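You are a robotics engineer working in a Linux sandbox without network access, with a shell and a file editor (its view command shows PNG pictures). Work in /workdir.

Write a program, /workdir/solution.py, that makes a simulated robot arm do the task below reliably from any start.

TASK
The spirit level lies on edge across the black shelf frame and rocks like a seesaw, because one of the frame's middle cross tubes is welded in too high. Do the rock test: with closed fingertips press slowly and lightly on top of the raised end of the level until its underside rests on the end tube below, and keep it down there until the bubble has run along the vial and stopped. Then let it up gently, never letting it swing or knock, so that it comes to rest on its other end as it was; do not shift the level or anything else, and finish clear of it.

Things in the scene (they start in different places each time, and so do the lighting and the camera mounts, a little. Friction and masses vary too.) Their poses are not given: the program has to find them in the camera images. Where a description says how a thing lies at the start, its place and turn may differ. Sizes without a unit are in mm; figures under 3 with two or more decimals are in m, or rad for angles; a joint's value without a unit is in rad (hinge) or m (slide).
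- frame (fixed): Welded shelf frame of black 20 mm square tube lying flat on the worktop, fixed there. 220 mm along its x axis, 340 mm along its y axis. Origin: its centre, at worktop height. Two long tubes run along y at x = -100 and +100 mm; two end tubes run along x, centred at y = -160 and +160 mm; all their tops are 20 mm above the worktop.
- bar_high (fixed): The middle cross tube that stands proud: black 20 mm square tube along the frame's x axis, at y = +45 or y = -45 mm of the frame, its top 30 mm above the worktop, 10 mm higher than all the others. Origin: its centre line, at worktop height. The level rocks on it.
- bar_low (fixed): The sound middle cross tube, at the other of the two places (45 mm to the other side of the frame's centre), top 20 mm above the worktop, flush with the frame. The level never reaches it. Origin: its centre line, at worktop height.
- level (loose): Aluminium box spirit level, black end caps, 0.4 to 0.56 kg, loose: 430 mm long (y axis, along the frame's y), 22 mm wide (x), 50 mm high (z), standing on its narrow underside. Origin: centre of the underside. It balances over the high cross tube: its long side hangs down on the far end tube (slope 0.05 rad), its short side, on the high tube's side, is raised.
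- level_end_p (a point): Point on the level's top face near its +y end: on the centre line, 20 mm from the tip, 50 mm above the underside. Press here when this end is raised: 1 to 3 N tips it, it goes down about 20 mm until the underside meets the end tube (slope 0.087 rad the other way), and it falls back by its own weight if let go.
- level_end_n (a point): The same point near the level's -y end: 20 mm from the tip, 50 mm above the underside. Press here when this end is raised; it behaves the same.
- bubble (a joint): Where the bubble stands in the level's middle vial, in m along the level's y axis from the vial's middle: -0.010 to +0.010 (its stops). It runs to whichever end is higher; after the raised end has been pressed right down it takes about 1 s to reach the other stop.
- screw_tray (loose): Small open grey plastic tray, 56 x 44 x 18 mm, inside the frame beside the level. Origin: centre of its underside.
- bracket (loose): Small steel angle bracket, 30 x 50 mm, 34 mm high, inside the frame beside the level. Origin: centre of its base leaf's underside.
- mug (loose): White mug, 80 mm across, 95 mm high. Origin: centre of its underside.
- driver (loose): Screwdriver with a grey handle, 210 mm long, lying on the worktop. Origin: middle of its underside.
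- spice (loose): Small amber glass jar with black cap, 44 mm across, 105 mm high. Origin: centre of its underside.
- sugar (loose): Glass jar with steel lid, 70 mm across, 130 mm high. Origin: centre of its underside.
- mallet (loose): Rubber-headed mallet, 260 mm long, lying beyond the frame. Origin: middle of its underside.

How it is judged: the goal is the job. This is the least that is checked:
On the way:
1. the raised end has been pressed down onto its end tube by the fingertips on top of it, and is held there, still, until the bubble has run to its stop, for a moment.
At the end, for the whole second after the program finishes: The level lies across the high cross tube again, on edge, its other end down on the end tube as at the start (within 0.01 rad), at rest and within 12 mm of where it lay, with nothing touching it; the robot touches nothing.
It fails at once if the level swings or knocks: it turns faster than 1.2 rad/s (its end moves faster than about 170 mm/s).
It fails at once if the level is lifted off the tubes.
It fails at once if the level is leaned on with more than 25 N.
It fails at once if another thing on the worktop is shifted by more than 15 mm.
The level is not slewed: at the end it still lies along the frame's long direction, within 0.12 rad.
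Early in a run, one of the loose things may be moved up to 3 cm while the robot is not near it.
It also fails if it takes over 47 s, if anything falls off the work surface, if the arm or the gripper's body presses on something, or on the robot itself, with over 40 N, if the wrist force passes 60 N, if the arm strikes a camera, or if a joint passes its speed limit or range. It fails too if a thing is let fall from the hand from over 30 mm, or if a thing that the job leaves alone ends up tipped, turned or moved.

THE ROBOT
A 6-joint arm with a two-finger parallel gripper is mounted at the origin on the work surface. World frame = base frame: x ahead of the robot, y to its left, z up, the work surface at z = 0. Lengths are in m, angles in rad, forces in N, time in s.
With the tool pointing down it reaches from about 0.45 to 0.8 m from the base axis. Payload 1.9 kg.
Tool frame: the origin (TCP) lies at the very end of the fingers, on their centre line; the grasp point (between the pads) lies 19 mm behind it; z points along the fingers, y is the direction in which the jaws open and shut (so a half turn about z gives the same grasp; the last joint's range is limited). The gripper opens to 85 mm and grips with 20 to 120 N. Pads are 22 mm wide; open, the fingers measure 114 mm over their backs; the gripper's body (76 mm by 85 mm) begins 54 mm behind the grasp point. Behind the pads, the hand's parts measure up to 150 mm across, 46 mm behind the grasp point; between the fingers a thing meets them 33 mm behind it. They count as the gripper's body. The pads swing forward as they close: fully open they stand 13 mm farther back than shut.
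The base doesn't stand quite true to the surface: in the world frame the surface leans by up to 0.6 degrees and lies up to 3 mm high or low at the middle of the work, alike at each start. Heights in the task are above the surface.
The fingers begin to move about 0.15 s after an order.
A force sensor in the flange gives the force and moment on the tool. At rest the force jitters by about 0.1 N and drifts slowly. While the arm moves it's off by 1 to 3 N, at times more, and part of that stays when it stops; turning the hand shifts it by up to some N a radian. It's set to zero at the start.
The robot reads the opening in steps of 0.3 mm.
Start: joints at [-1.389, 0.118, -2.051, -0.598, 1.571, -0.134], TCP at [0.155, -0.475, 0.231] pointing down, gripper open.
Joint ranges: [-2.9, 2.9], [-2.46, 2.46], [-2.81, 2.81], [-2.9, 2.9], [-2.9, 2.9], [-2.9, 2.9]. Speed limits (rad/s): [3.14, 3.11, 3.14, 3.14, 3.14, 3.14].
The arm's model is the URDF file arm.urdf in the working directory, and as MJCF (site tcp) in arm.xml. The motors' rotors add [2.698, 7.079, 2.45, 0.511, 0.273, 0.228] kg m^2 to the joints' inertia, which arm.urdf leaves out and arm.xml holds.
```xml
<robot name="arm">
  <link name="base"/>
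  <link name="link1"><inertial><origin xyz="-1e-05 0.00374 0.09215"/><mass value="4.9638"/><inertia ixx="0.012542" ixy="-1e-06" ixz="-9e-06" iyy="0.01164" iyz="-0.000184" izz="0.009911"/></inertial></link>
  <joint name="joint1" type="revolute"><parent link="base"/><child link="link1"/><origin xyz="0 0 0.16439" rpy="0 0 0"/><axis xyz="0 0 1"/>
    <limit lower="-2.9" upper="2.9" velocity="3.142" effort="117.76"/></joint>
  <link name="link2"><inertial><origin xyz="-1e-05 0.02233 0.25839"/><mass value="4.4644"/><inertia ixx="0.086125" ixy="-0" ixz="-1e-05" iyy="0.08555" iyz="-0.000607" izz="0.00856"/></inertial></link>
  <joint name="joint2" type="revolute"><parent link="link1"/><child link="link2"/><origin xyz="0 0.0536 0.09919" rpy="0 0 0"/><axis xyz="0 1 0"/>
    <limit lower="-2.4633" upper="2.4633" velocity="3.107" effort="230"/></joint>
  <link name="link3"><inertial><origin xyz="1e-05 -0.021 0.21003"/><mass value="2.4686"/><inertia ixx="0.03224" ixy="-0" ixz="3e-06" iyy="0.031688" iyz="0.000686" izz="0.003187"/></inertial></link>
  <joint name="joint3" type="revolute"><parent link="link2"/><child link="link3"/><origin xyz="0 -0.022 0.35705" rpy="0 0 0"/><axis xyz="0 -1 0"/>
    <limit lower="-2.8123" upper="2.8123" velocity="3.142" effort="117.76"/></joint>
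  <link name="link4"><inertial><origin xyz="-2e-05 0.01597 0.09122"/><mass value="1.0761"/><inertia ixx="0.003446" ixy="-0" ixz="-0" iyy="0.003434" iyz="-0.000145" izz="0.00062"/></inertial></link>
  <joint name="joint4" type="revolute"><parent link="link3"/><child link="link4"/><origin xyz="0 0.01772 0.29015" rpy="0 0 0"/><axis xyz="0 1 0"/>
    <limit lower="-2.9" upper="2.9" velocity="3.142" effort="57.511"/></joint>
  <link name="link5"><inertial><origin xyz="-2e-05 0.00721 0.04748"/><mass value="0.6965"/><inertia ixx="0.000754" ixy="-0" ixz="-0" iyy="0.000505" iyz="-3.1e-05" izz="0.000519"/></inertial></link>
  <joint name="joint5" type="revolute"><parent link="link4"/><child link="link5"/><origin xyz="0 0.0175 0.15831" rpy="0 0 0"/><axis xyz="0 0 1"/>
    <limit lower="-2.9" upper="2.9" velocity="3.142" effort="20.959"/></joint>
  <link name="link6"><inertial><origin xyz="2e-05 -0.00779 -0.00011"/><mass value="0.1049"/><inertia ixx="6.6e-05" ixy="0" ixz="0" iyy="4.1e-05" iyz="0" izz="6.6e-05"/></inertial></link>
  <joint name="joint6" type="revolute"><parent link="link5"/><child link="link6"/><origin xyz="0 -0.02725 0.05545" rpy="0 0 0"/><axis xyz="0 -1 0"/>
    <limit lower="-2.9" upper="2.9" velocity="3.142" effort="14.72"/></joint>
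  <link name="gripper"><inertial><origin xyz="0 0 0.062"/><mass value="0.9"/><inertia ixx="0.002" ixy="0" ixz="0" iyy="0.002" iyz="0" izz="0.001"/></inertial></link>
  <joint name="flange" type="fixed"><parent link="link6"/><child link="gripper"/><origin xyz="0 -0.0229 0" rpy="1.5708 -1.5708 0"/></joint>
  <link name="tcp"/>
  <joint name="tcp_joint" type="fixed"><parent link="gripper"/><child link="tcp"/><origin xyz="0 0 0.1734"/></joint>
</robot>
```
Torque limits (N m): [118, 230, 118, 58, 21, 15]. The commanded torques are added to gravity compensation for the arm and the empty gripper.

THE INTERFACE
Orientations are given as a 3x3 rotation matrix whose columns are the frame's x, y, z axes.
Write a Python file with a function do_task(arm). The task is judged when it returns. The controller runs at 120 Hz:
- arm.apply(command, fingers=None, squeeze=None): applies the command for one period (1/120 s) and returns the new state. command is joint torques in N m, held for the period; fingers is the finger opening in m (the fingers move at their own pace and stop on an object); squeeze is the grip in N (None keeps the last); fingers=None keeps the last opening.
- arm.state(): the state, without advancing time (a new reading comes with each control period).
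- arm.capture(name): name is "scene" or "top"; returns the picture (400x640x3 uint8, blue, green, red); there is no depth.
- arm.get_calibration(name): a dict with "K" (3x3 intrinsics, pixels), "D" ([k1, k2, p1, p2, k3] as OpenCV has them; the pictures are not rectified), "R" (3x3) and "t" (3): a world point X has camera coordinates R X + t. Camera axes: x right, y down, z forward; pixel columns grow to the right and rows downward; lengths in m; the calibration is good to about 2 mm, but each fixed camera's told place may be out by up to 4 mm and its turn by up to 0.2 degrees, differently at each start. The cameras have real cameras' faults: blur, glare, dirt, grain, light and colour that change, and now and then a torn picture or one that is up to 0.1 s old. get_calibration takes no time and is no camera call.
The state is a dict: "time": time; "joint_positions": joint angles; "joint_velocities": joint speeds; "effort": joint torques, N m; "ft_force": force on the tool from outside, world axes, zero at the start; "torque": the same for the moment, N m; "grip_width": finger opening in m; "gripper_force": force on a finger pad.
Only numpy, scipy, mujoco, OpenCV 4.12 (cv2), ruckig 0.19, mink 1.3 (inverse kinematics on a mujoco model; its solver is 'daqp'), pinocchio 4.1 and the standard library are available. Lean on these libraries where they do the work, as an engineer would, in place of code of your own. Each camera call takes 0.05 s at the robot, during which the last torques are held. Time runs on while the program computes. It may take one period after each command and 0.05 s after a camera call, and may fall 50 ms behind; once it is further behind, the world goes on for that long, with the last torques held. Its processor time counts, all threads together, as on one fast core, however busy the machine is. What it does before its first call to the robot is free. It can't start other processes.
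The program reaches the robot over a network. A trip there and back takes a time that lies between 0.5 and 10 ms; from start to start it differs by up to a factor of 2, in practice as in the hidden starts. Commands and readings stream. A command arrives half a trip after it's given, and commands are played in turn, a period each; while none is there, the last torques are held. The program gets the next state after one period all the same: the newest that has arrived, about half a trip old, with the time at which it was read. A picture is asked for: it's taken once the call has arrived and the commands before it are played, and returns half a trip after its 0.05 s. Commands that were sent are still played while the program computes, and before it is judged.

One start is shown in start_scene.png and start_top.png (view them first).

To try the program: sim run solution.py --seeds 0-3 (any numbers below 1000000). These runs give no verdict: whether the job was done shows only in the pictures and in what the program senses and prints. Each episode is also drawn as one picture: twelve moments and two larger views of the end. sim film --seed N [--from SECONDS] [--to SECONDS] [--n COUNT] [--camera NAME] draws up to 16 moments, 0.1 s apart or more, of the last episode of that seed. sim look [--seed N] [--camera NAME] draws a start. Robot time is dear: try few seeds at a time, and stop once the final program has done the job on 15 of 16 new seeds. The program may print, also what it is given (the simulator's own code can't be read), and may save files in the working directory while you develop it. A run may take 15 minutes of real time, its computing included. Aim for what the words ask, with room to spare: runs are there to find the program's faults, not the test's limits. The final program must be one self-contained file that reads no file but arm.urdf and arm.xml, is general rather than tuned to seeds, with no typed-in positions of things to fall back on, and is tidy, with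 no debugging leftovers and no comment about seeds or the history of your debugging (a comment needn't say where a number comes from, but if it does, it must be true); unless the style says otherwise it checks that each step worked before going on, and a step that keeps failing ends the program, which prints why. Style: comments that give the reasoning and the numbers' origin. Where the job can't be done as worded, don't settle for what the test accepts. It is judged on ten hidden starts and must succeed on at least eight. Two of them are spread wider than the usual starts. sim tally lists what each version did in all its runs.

View /workdir/start_scene.png

View /workdir/start_top.png

```bash
cd /workdir; ls -la; cat arm.xml; sim --help; nproc
```

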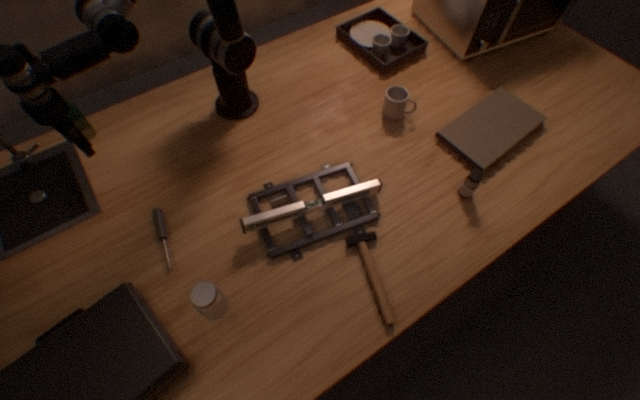

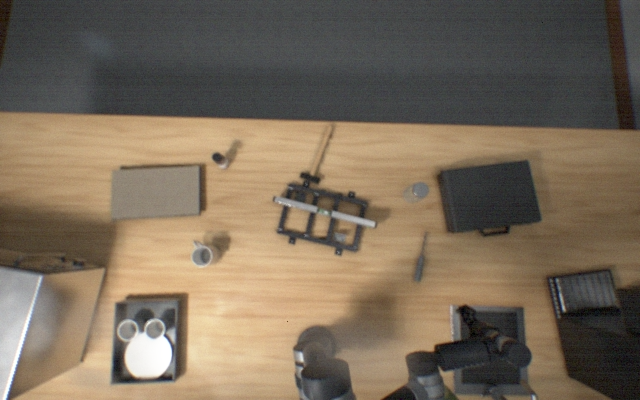

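```text
total 788
drwxr-xr-x  3 agent agent   4096 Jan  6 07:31 .
drwxr-xr-x 23 root  root    4096 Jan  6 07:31 ..
-rw-r--r--  1 agent agent   3038 Jan  1  1970 arm.urdf
-rw-r--r--  1 agent agent   2075 Jan  1  1970 arm.xml
drwxr-xr-x  2 agent agent   4096 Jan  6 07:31 pics
-rw-r--r--  1 agent agent 396240 Jan  1  1970 start_scene.png
-rw-r--r--  1 agent agent 386850 Jan  1  1970 start_top.png
<mujoco model="arm">
  <compiler angle="radian" eulerseq="XYZ"/>
  <worldbody>
    <body name="link1" pos="0 0 0.16439" euler="0 0 0">
      <joint name="joint1" axis="0 0 1" range="-2.9 2.9" armature="2.7"/>
      <inertial pos="-1e-05 0.00374 0.09215" mass="4.9638" fullinertia="0.012542 0.01164 0.009911 -1e-06 -9e-06 -0.000184"/>
      <body name="link2" pos="0 0.0536 0.09919" euler="0 0 0">
        <joint name="joint2" axis="0 1 0" range="-2.4633 2.4633" armature="7.08"/>
        <inertial pos="-1e-05 0.02233 0.25839" mass="4.4644" fullinertia="0.086125 0.08555 0.00856 -0 -1e-05 -0.000607"/>
        <body name="link3" pos="0 -0.022 0.35705" euler="0 0 0">
          <joint name="joint3" axis="0 -1 0" range="-2.8123 2.8123" armature="2.45"/>
          <inertial pos="1e-05 -0.021 0.21003" mass="2.4686" fullinertia="0.03224 0.031688 0.003187 -0 3e-06 0.000686"/>
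          <body name="link4" pos="0 0.01772 0.29015" euler="0 0 0">
            <joint name="joint4" axis="0 1 0" range="-2.9 2.9" armature="0.511"/>
            <inertial pos="-2e-05 0.01597 0.09122" mass="1.0761" fullinertia="0.003446 0.003434 0.00062 -0 -0 -0.000145"/>
            <body name="link5" pos="0 0.0175 0.15831" euler="0 0 0">
              <joint name="joint5" axis="0 0 1" range="-2.9 2.9" armature="0.273"/>
              <inertial pos="-2e-05 0.00721 0.04748" mass="0.6965" fullinertia="0.000754 0.000505 0.000519 -0 -0 -3.1e-05"/>
              <body name="link6" pos="0 -0.02725 0.05545" euler="0 0 0">
                <joint name="joint6" axis="0 -1 0" range="-2.9 2.9" armature="0.228"/>
                <inertial pos="2e-05 -0.00779 -0.00011" mass="0.1049" fullinertia="6.6e-05 4.1e-05 6.6e-05 0 0 0"/>
                <body name="gripper" pos="0 -0.0229 0" euler="1.5708 -1.5708 0">
                  <inertial pos="0 0 0.062" mass="0.9" diaginertia="0.002 0.002 0.001"/>
                  <site name="tcp" pos="0 0 0.1734"/>
                </body>
              </body>
            </body>
          </body>
        </body>
      </body>
    </body>
  </worldbody>
</mujoco>usage: sim [-h] {run,look,film,tally} ...

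positional arguments:
  {run,look,film,tally}

options:
  -h, --help            show this help message and exit
4
```

```bash
cd /workdir; sim run --help; sim look --help; sim film --help; sim tally; ls pics; python -c "
import cv2
for n,b in (('scene',(220,130,420,280)),('top',(250,150,400,270))):
    im=cv2.imread(f'start_{n}.png')[b[1]:b[3],b[0]:b[2]]
    cv2.imwrite(f'/tmp/z_{n}.png',cv2.resize(im,None,fx=6,fy=6,interpolation=cv2.INTER_CUBIC))
"
```

View /tmp/z_scene.png

View /tmp/z_top.png

```text
usage: sim run [-h] [--seeds SEEDS] [--film] program

positional arguments:
  program

options:
  -h, --help     show this help message and exit
  --seeds SEEDS
  --film
usage: sim look [-h] [--seed SEED] [--camera CAMERA]

options:
  -h, --help       show this help message and exit
  --seed SEED
  --camera CAMERA
usage: sim film [-h] [--seed SEED] [--from START] [--to STOP] [--n N]
                [--camera CAMERA]

options:
  -h, --help       show this help message and exit
  --seed SEED
  --from START
  --to STOP
  --n N
  --camera CAMERA
no runs yet
```

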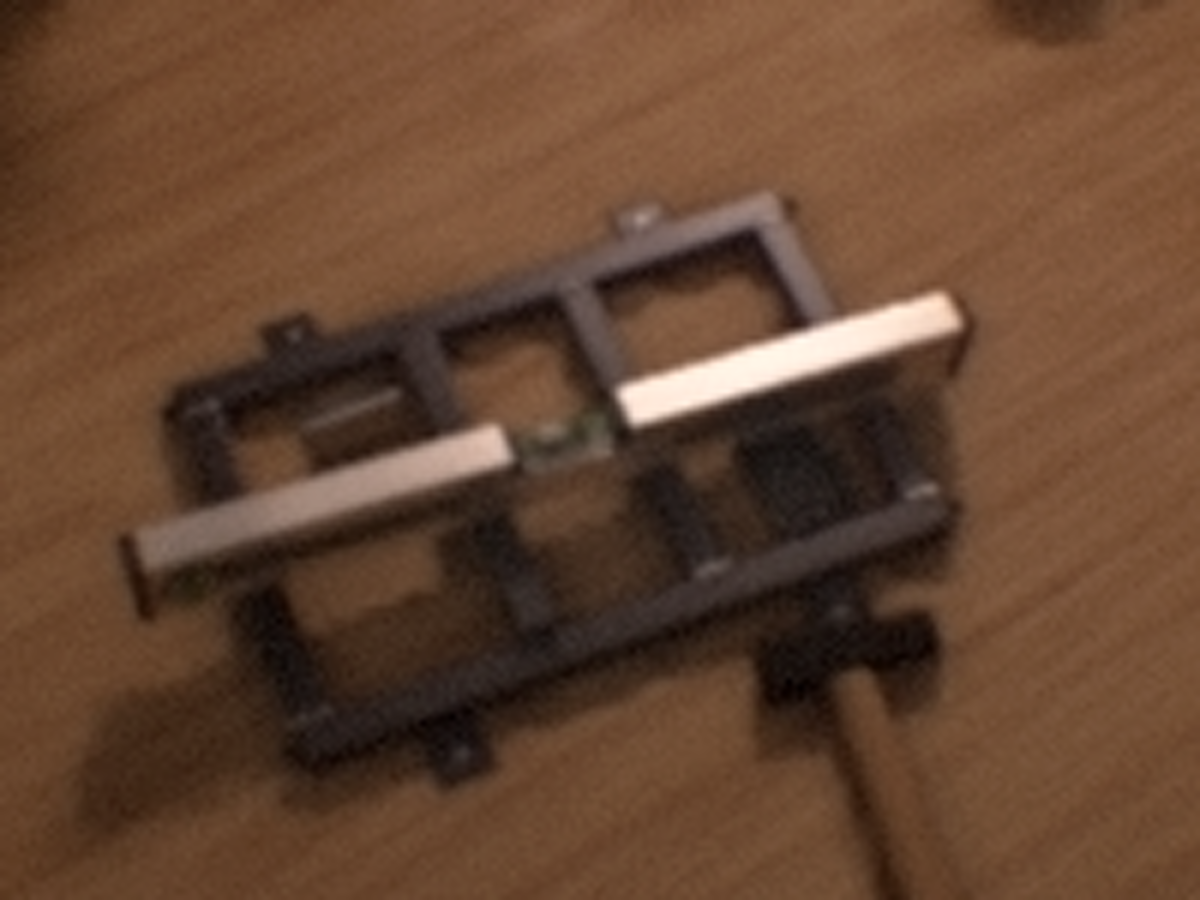

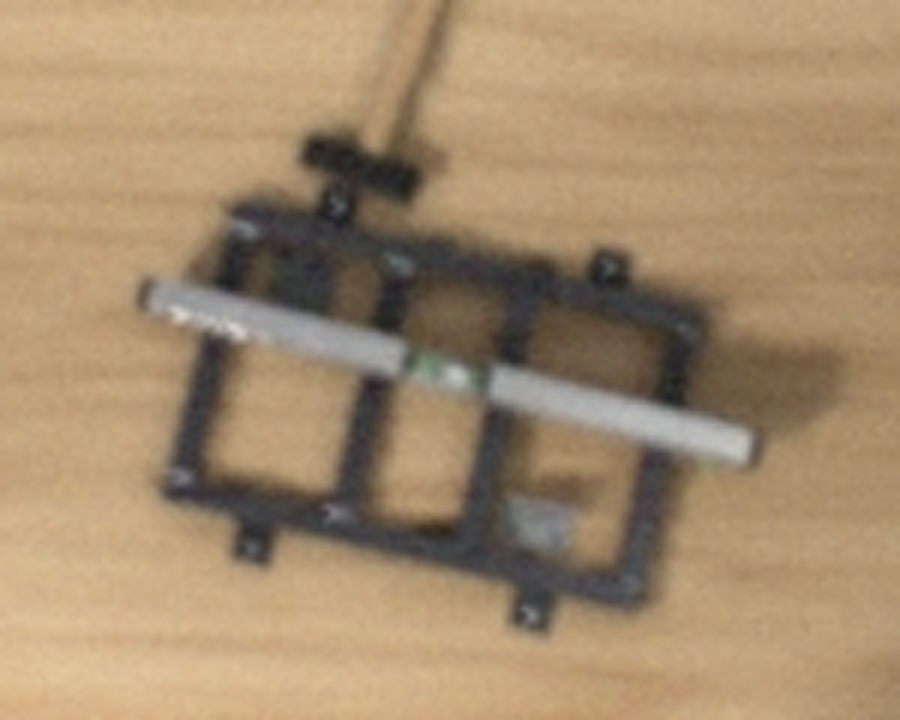

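```bash
cd /workdir; mkdir -p data; cat > grab.py <<'E'
import numpy as np, time, os
def do_task(arm):
    d={}
    for n in ('scene','top'):
        c=arm.get_calibration(n)
        for k in c: d[n+'_'+k]=np.array(c[k])
    for n in ('scene','top'):
        d[n]=np.array([arm.capture(n) for i in range(5)])
    s=arm.state(); print(s)
    print({k:v for k,v in d.items() if '_' in k})
    np.savez('data/g%03d.npz'%len(os.listdir('data')),**d)
E
time sim run grab.py --seeds 0-1; ls data pics; sim tally
```

```text
seed 0: ran (1.83 s)
  peaks (forces smoothed over 0.04 s; joint_speed as a share of its limit): {'wrist_N': 0.02, 'joint_speed': 0.0}
  printed:
    {'time': 0.5333, 'joint_positions': array([-1.38899546,  0.11819466, -2.05138291, -0.59755176,  1.5708045 ,
           -0.13400123]), 'joint_velocities': array([-2.88555871e-06, -1.80975488e-04, -2.99495929e-04,  6.33218340e-04,
           -5.23948182e-04, -5.76922879e-04]), 'effort': array([-1.53696591e-01, -1.86261322e+01,  1.52298355e+01, -4.49326337e+00,
           -1.49779290e-02,  4.57922084e-04]), 'ft_force': array([-0.10318204,  0.18488224,  0.10045303]), 'torque': array([ 0.02060196, -0.00126653, -0.0087864 ]), 'gripper_force': 0.0, 'grip_width': 0.085412}
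    {'scene_K': array([[358.16666667,   0.        , 320.33333333],
           [  0.        , 358.        , 199.83333333],
           [  0.        ,   0.        ,   1.        ]]), 'scene_D': array([-0.028 ,  0.0185,  0.    ,  0.    ,  0.    ]), 'scene_R': array([[ 0.57310994,  0.81942192,  0.00962859],
           [ 0.7147005 , -0.49404939, -0.49509433],
           [-0.40093414,  0.29062504, -0.86878588]]), 'scene_t': array([-0.3199011 , -0.34259084,  1.33557313]), 'top_K': array([[291.3       ,   0.        , 319.65555556],
           [  0.        , 291.3       , 205.48888889],
           [  0.        ,   0.        ,   1.        ]]), 'top_D': array([0., 0., 0., 0., 0.]), 'top_R': array([[-0.00590311, -0.99997697, -0.00334932],
           [-0.9903215 ,  0.00631051, -0.13864886],
           [ 0.1386668 ,  0.00249844, -0.99033594]]), 'top_t': array([0.00236447, 0.55476394, 1.1412481 ])}
seed 1: ran (1.85 s)
  peaks (forces smoothed over 0.04 s; joint_speed as a share of its limit): {'wrist_N': 0.02, 'joint_speed': 0.0}
  printed:
    {'time': 0.55, 'joint_positions': array([-1.38899294,  0.1181986 , -2.05138333, -0.59755783,  1.57080259,
           -0.13399918]), 'joint_velocities': array([-0.00062841, -0.00042074,  0.00024941,  0.00072843,  0.00089536,
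           -0.00053055]), 'effort': array([-1.78056060e-01, -1.86257993e+01,  1.52346327e+01, -4.49301924e+00,
           -1.98157061e-02, -4.11636344e-03]), 'ft_force': array([-0.03034338, -0.01939732,  0.31555389]), 'torque': array([-0.00192863, -0.00795045, -0.00184218]), 'gripper_force': 0.0, 'grip_width': 0.085412}
    {'scene_K': array([[358.16666667,   0.        , 320.33333333],
           [  0.        , 358.        , 199.83333333],
           [  0.        ,   0.        ,   1.        ]]), 'scene_D': array([-0.028 ,  0.0185,  0.    ,  0.    ,  0.    ]), 'scene_R': array([[ 0.60491762,  0.79620071,  0.01179395],
           [ 0.68214586, -0.51050929, -0.52350482],
           [-0.41079399,  0.32472248, -0.85194108]]), 'scene_t': array([-0.34152752, -0.32019976,  1.31743266]), 'top_K': array([[291.3       ,   0.        , 319.65555556],
           [  0.        , 291.3       , 205.48888889],
           [  0.        ,   0.        ,   1.        ]]), 'top_D': array([0., 0., 0., 0., 0.]), 'top_R': array([[-0.02038375, -0.99977031, -0.00662024],
           [-0.9890048 ,  0.02113345, -0.14636557],
           [ 0.14647186,  0.00356397, -0.98920842]]), 'top_t': array([0.02117624, 0.55094379, 1.16216059])}
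2 run
data:
g000.npz
g001.npz

pics:
version 1, grab.py: 2 runs, on seeds 0-1; peak wrist force 0 N, highest fall 0 mm, largest shift of a thing to be left alone 0 mm
The program as it stands hasn't run.

real	0m6.169s
user	0m0.027s
sys	0m0.004s
```

```bash
cd /workdir; sed -i '/print/d' grab.py; sim run grab.py --seeds 2-23 | grep -c ran; ls data; cat > /tmp/m.py <<'E'
import numpy as np, cv2, glob
for cam,b,s in (('scene',(190,110,450,300),1.5),('top',(225,140,420,282),2)):
    T=[]
    for i,f in enumerate(sorted(glob.glob('data/g*.npz'))):
        d=np.load(f); im=d[cam][0][b[1]:b[3],b[0]:b[2]]
        im=cv2.resize(im,(390,285),interpolation=cv2.INTER_CUBIC); cv2.putText(im,str(i),(5,20),0,.7,(0,255,255),2); T.append(im)
    cv2.imwrite(f'/tmp/m_{cam}.png',np.vstack([np.hstack(T[r*4:r*4+4]) for r in range(6)]))
E
python /tmp/m.py
```

View /tmp/m_scene.png

View /tmp/m_top.png

```text
22
g000.npz
g001.npz
g002.npz
g003.npz
g004.npz
g005.npz
g006.npz
g007.npz
g008.npz
g009.npz
g010.npz
g011.npz
g012.npz
g013.npz
g014.npz
g015.npz
g016.npz
g017.npz
g018.npz
g019.npz
g020.npz
g021.npz
g022.npz
g023.npz
```

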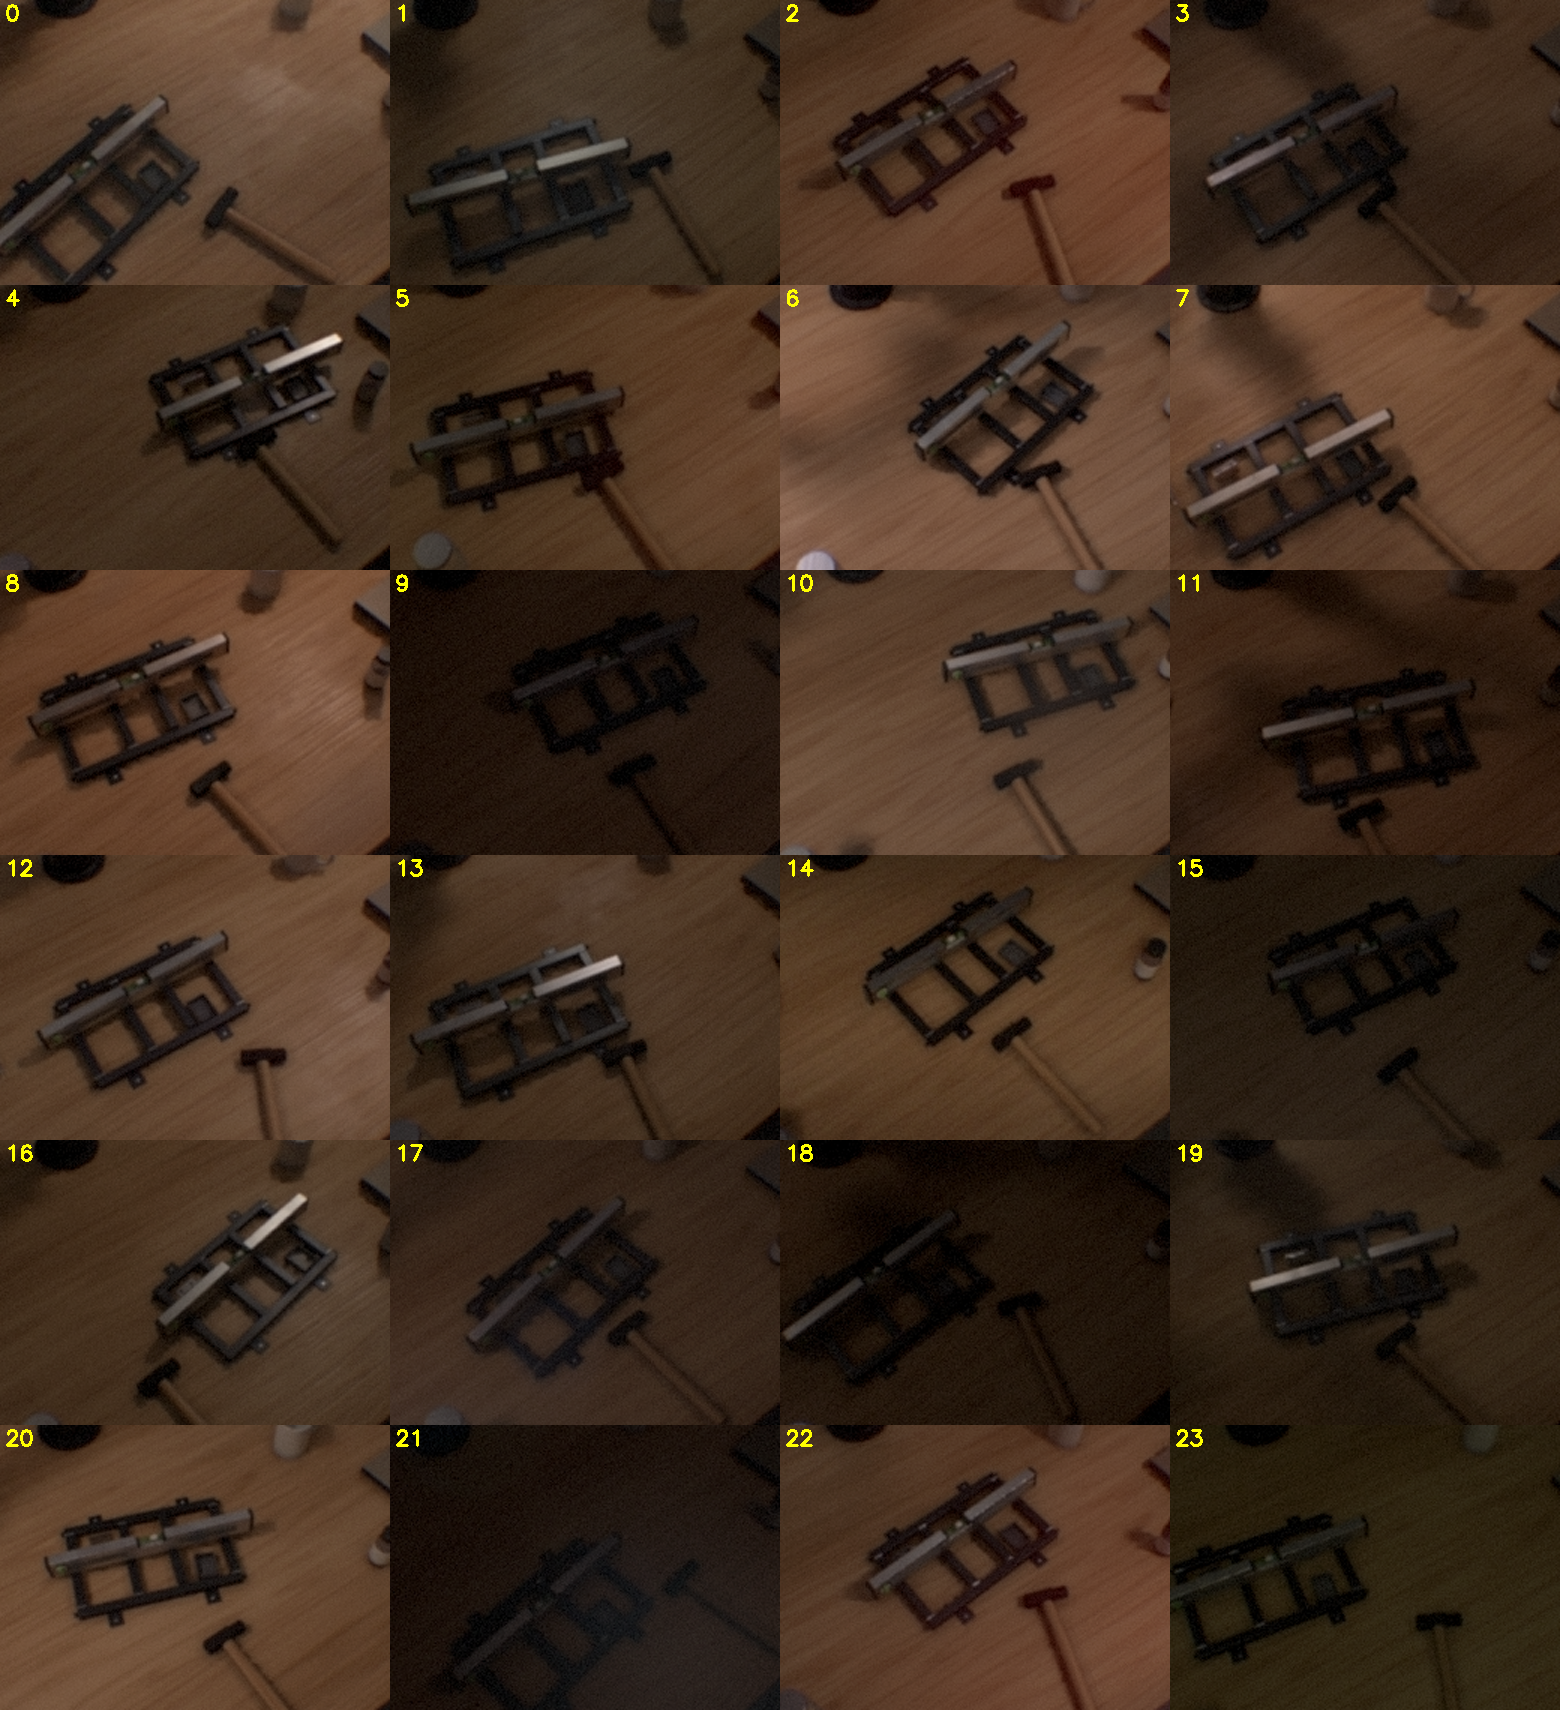

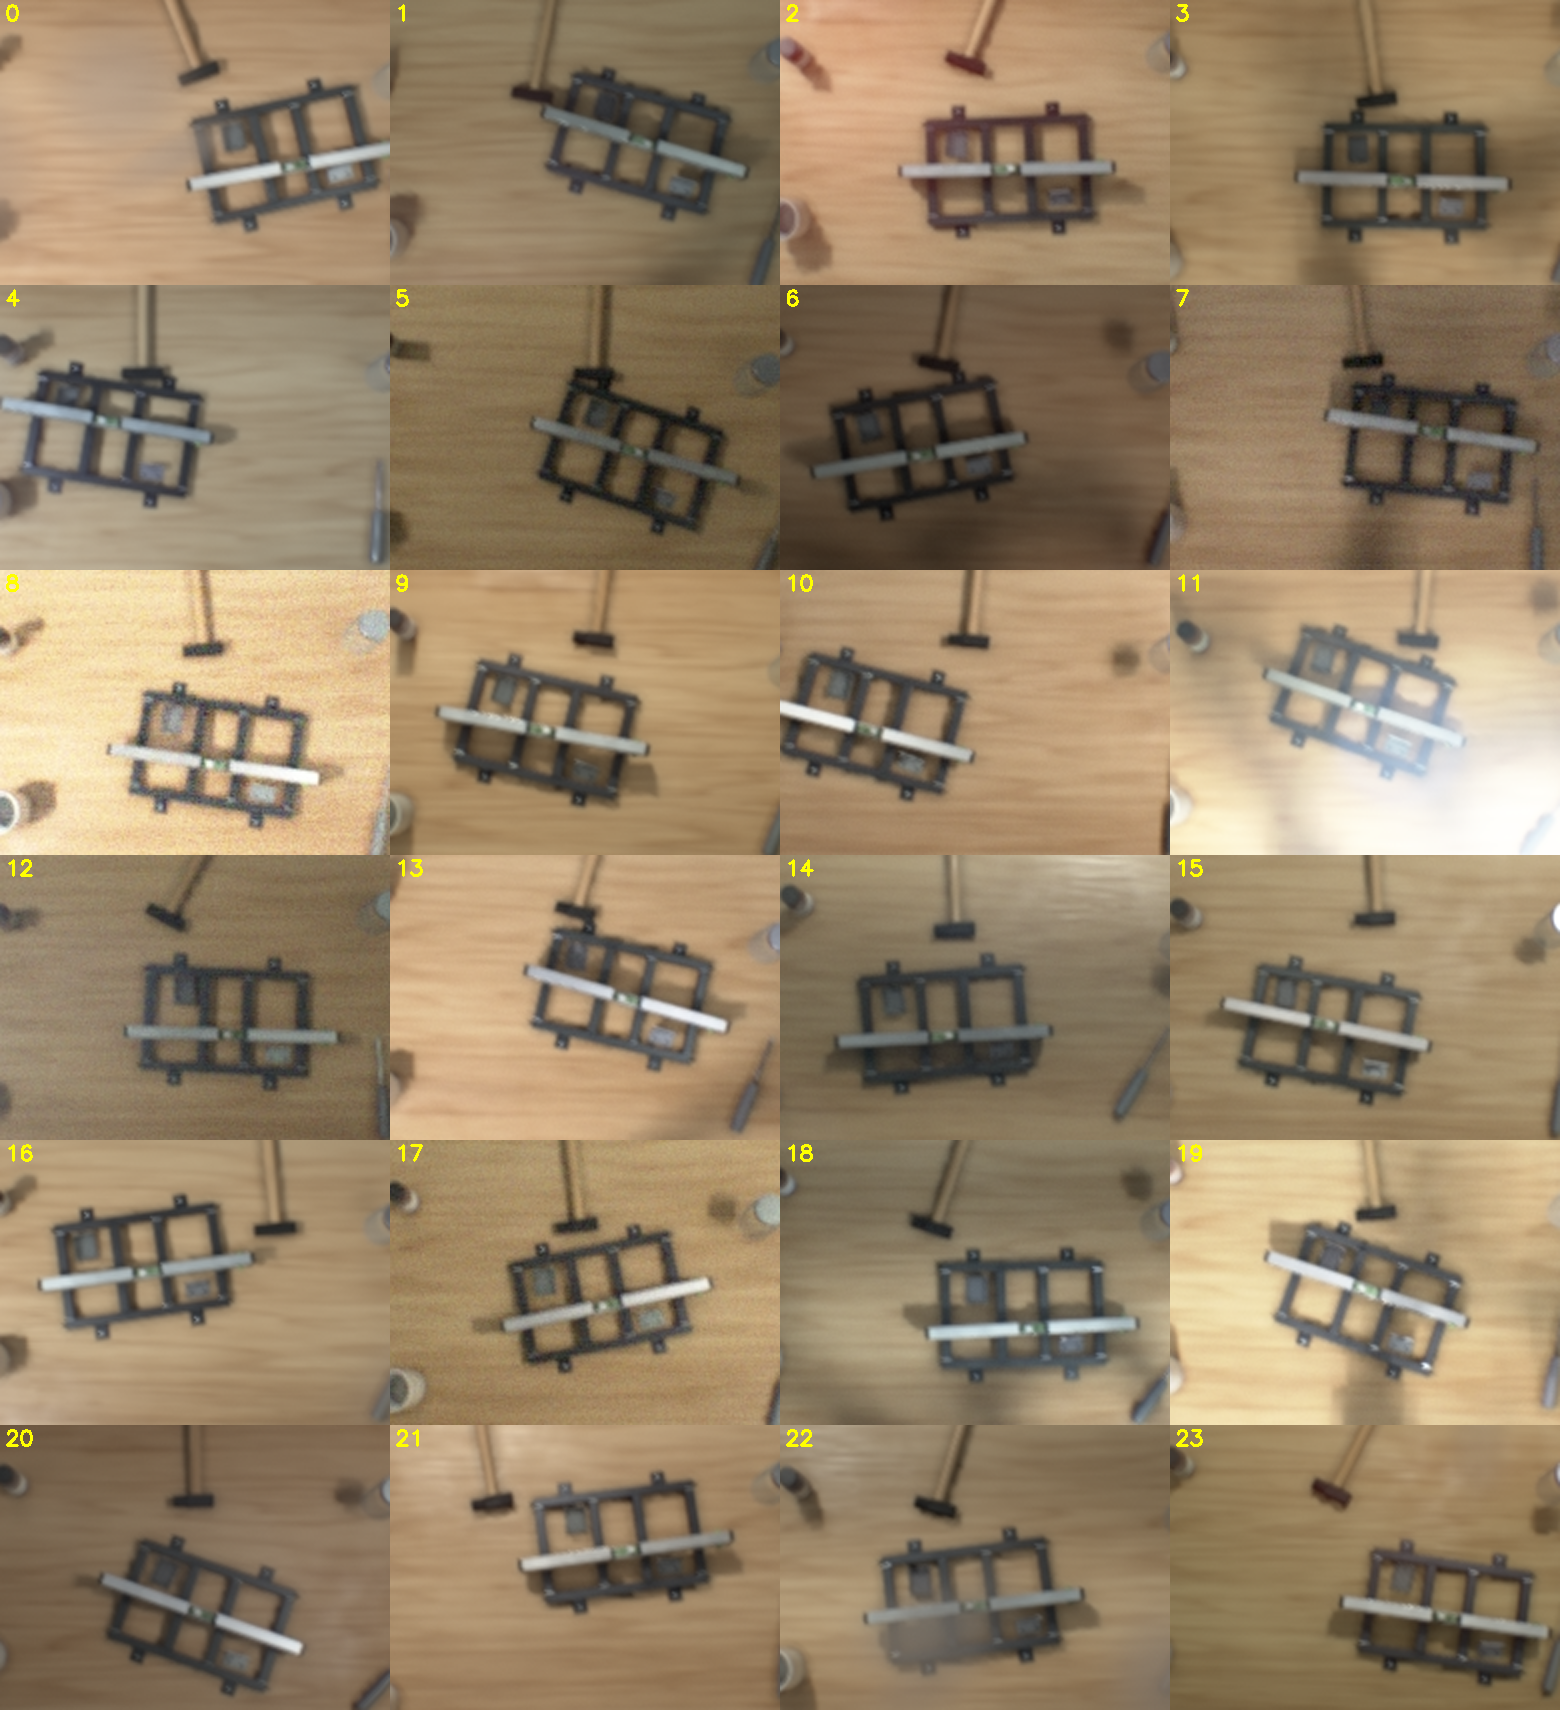

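```bash
cd /workdir; cat > /tmp/c.py <<'E'
import numpy as np, cv2, glob,time
def proj(d,n,P):
    X=P@d[n+'_R'].T+d[n+'_t']; x=X[...,:2]/X[...,2:]; r=(x**2).sum(-1,keepdims=True); D=d[n+'_D'];K=d[n+'_K']
    x=x*(1+D[0]*r+D[1]*r*r); return (x*[K[0,0],K[1,1]]+K[:2,2]).astype(np.float32)
def tmpl(a,res=.004):
    g=np.arange(-55,56)*res; X,Y=np.meshgrid(g,g,indexing='ij'); u=np.cos(a)*X+np.sin(a)*Y; v=-np.sin(a)*X+np.cos(a)*Y
    ins=(abs(u)<.11)&(abs(v)<.17); t=ins&((abs(u)>.09)|(abs(v)>.15)|(abs(abs(v)-.045)<.01))
    t=t.astype(np.float32); return cv2.GaussianBlur(t,(0,0),1)-cv2.GaussianBlur(t,(0,0),4)
A=np.radians(np.arange(-90,90,3)); TT=[tmpl(a) for a in A]
out={'top':[],'scene':[]}
for i,f in enumerate(sorted(glob.glob('data/g*.npz'))):
    d=dict(np.load(f)); im=np.median(d['top'],0).astype(np.float32)
    xs=np.arange(.15,1.1,.004); ys=np.arange(-.6,.6,.004); X,Y=np.meshgrid(xs,ys,indexing='ij')
    p=proj(d,'top',np.stack([X,Y,X*0+.02],-1)); g=np.log(cv2.remap(im[...,2],p,None,1,borderMode=cv2.BORDER_REPLICATE)+10)
    g=cv2.GaussianBlur(g,(0,0),4)-g
    t0=time.time();best=max((m.max(),a,np.unravel_index(m.argmax(),m.shape)) for a,T in zip(A,TT) for m in [cv2.matchTemplate(g,T,cv2.TM_CCOEFF_NORMED)])
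    s,a,(r,c)=best; x,y=xs[r+55],ys[c+55]; print(i,round(s,2),round(x,3),round(y,3),round(a,2),round(time.time()-t0,2), (-d['top_R'].T@d['top_t']).round(2),(-d['scene_R'].T@d['scene_t']).round(2), d['top'].mean((1,2,3)).round(0))
    U,V=np.meshgrid(np.arange(.09,-.09,-.0007),np.arange(.26,-.26,-.0007),indexing='ij')
    P=np.stack([x+np.cos(a)*U-np.sin(a)*V,y+np.sin(a)*U+np.cos(a)*V,U*0+.078],-1)
    for n in out:
        o=cv2.remap(d[n].mean(0).astype(np.float32),proj(d,n,P),None,cv2.INTER_CUBIC); o=np.clip(o/np.percentile(o,99),0,1)**.8*255; out[n].append(o.astype(np.uint8))
cv2.imwrite('/tmp/r.png',np.vstack([np.hstack([out['top'][i],out['scene'][i]]) for i in (2,4,6,8,9,14,21)]))
E
python /tmp/c.py
```

View /tmp/r.png

```text
0 0.56 0.514 -0.192 0.21 0.07 [ 0.39 -0.    1.21] [ 0.96 -0.3   0.99] [109. 109. 108. 109. 109.]
1 0.57 0.534 -0.112 -0.31 0.05 [0.38 0.01 1.23] [ 0.97 -0.32  0.96] [82. 86. 86. 81. 86.]
2 0.63 0.458 -0.056 0.05 0.06 [0.4  0.01 1.23] [ 0.98 -0.31  0.98] [ 99. 101.  99. 100.  98.]
3 0.61 0.474 -0.072 0.0 0.06 [ 0.38 -0.01  1.23] [ 0.98 -0.28  0.98] [85. 84. 90. 85. 86.]
4 0.62 0.514 0.16 -0.16 0.05 [0.39 0.02 1.22] [ 0.97 -0.31  0.98] [107. 107. 107. 106. 103.]
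5 0.69 0.482 -0.112 -0.31 0.05 [0.38 0.02 1.24] [ 0.98 -0.29  0.98] [70. 70. 74. 71. 70.]
6 0.67 0.494 0.088 0.21 0.05 [0.41 0.02 1.23] [ 0.99 -0.3   0.96] [48. 48. 48. 48. 47.]
7 0.59 0.51 -0.148 -0.1 0.06 [ 0.41 -0.01  1.22] [ 0.97 -0.3   0.99] [86. 84. 91. 86. 84.]
8 0.65 0.454 -0.052 -0.16 0.06 [0.38 0.   1.23] [ 0.97 -0.29  0.97] [147. 139. 142. 147. 142.]
9 0.58 0.494 0.092 -0.21 0.06 [ 0.37 -0.    1.21] [ 0.96 -0.31  0.96] [93. 93. 93. 93. 97.]
10 0.52 0.51 0.2 -0.26 0.06 [0.39 0.01 1.22] [ 0.97 -0.29  0.99] [112. 110. 110. 110. 110.]
11 0.59 0.562 0.016 -0.37 0.06 [ 0.38 -0.    1.24] [ 0.96 -0.28  0.98] [146. 155. 144. 156. 149.]
12 0.63 0.486 -0.06 -0.05 0.06 [0.41 0.   1.23] [ 0.99 -0.3   0.98] [86. 82. 82. 85. 86.]
13 0.58 0.522 -0.092 -0.21 0.06 [ 0.41 -0.    1.24] [ 0.97 -0.29  0.98] [113. 111. 114. 113. 113.]
14 0.56 0.454 0.052 0.1 0.06 [0.41 0.   1.23] [ 0.98 -0.31  0.97] [81. 80. 81. 79. 91.]
15 0.56 0.45 0.088 -0.16 0.05 [0.38 0.01 1.23] [ 0.97 -0.32  0.97] [96. 99. 96. 95. 91.]
16 0.69 0.554 0.128 0.16 0.06 [0.41 0.02 1.22] [ 0.98 -0.31  0.98] [104. 108. 101. 102. 105.]
17 0.64 0.51 -0.016 0.16 0.06 [ 0.39 -0.02  1.23] [ 0.99 -0.3   0.97] [ 98.  98. 101.  98.  98.]
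18 0.49 0.458 -0.116 0.0 0.06 [0.41 0.02 1.23] [ 0.98 -0.31  1.  ] [ 92. 101.  90. 101.  94.]
19 0.54 0.478 0.004 -0.31 0.05 [ 0.39 -0.01  1.23] [ 0.98 -0.29  0.96] [144. 144. 148. 153. 143.]
20 0.55 0.45 -0.024 -0.31 0.06 [ 0.41 -0.    1.23] [ 0.99 -0.3   0.97] [70. 72. 70. 70. 70.]
21 0.58 0.594 -0.092 0.1 0.06 [0.41 0.02 1.22] [ 0.97 -0.31  0.99] [88. 86. 86. 86. 86.]
22 0.48 0.462 0.02 0.1 0.06 [ 0.38 -0.    1.21] [ 0.98 -0.28  0.99] [82. 83. 80. 87. 82.]
23 0.54 0.422 -0.172 -0.16 0.06 [0.4  0.01 1.24] [ 0.97 -0.29  0.97] [79. 79. 79. 79. 80.]
```

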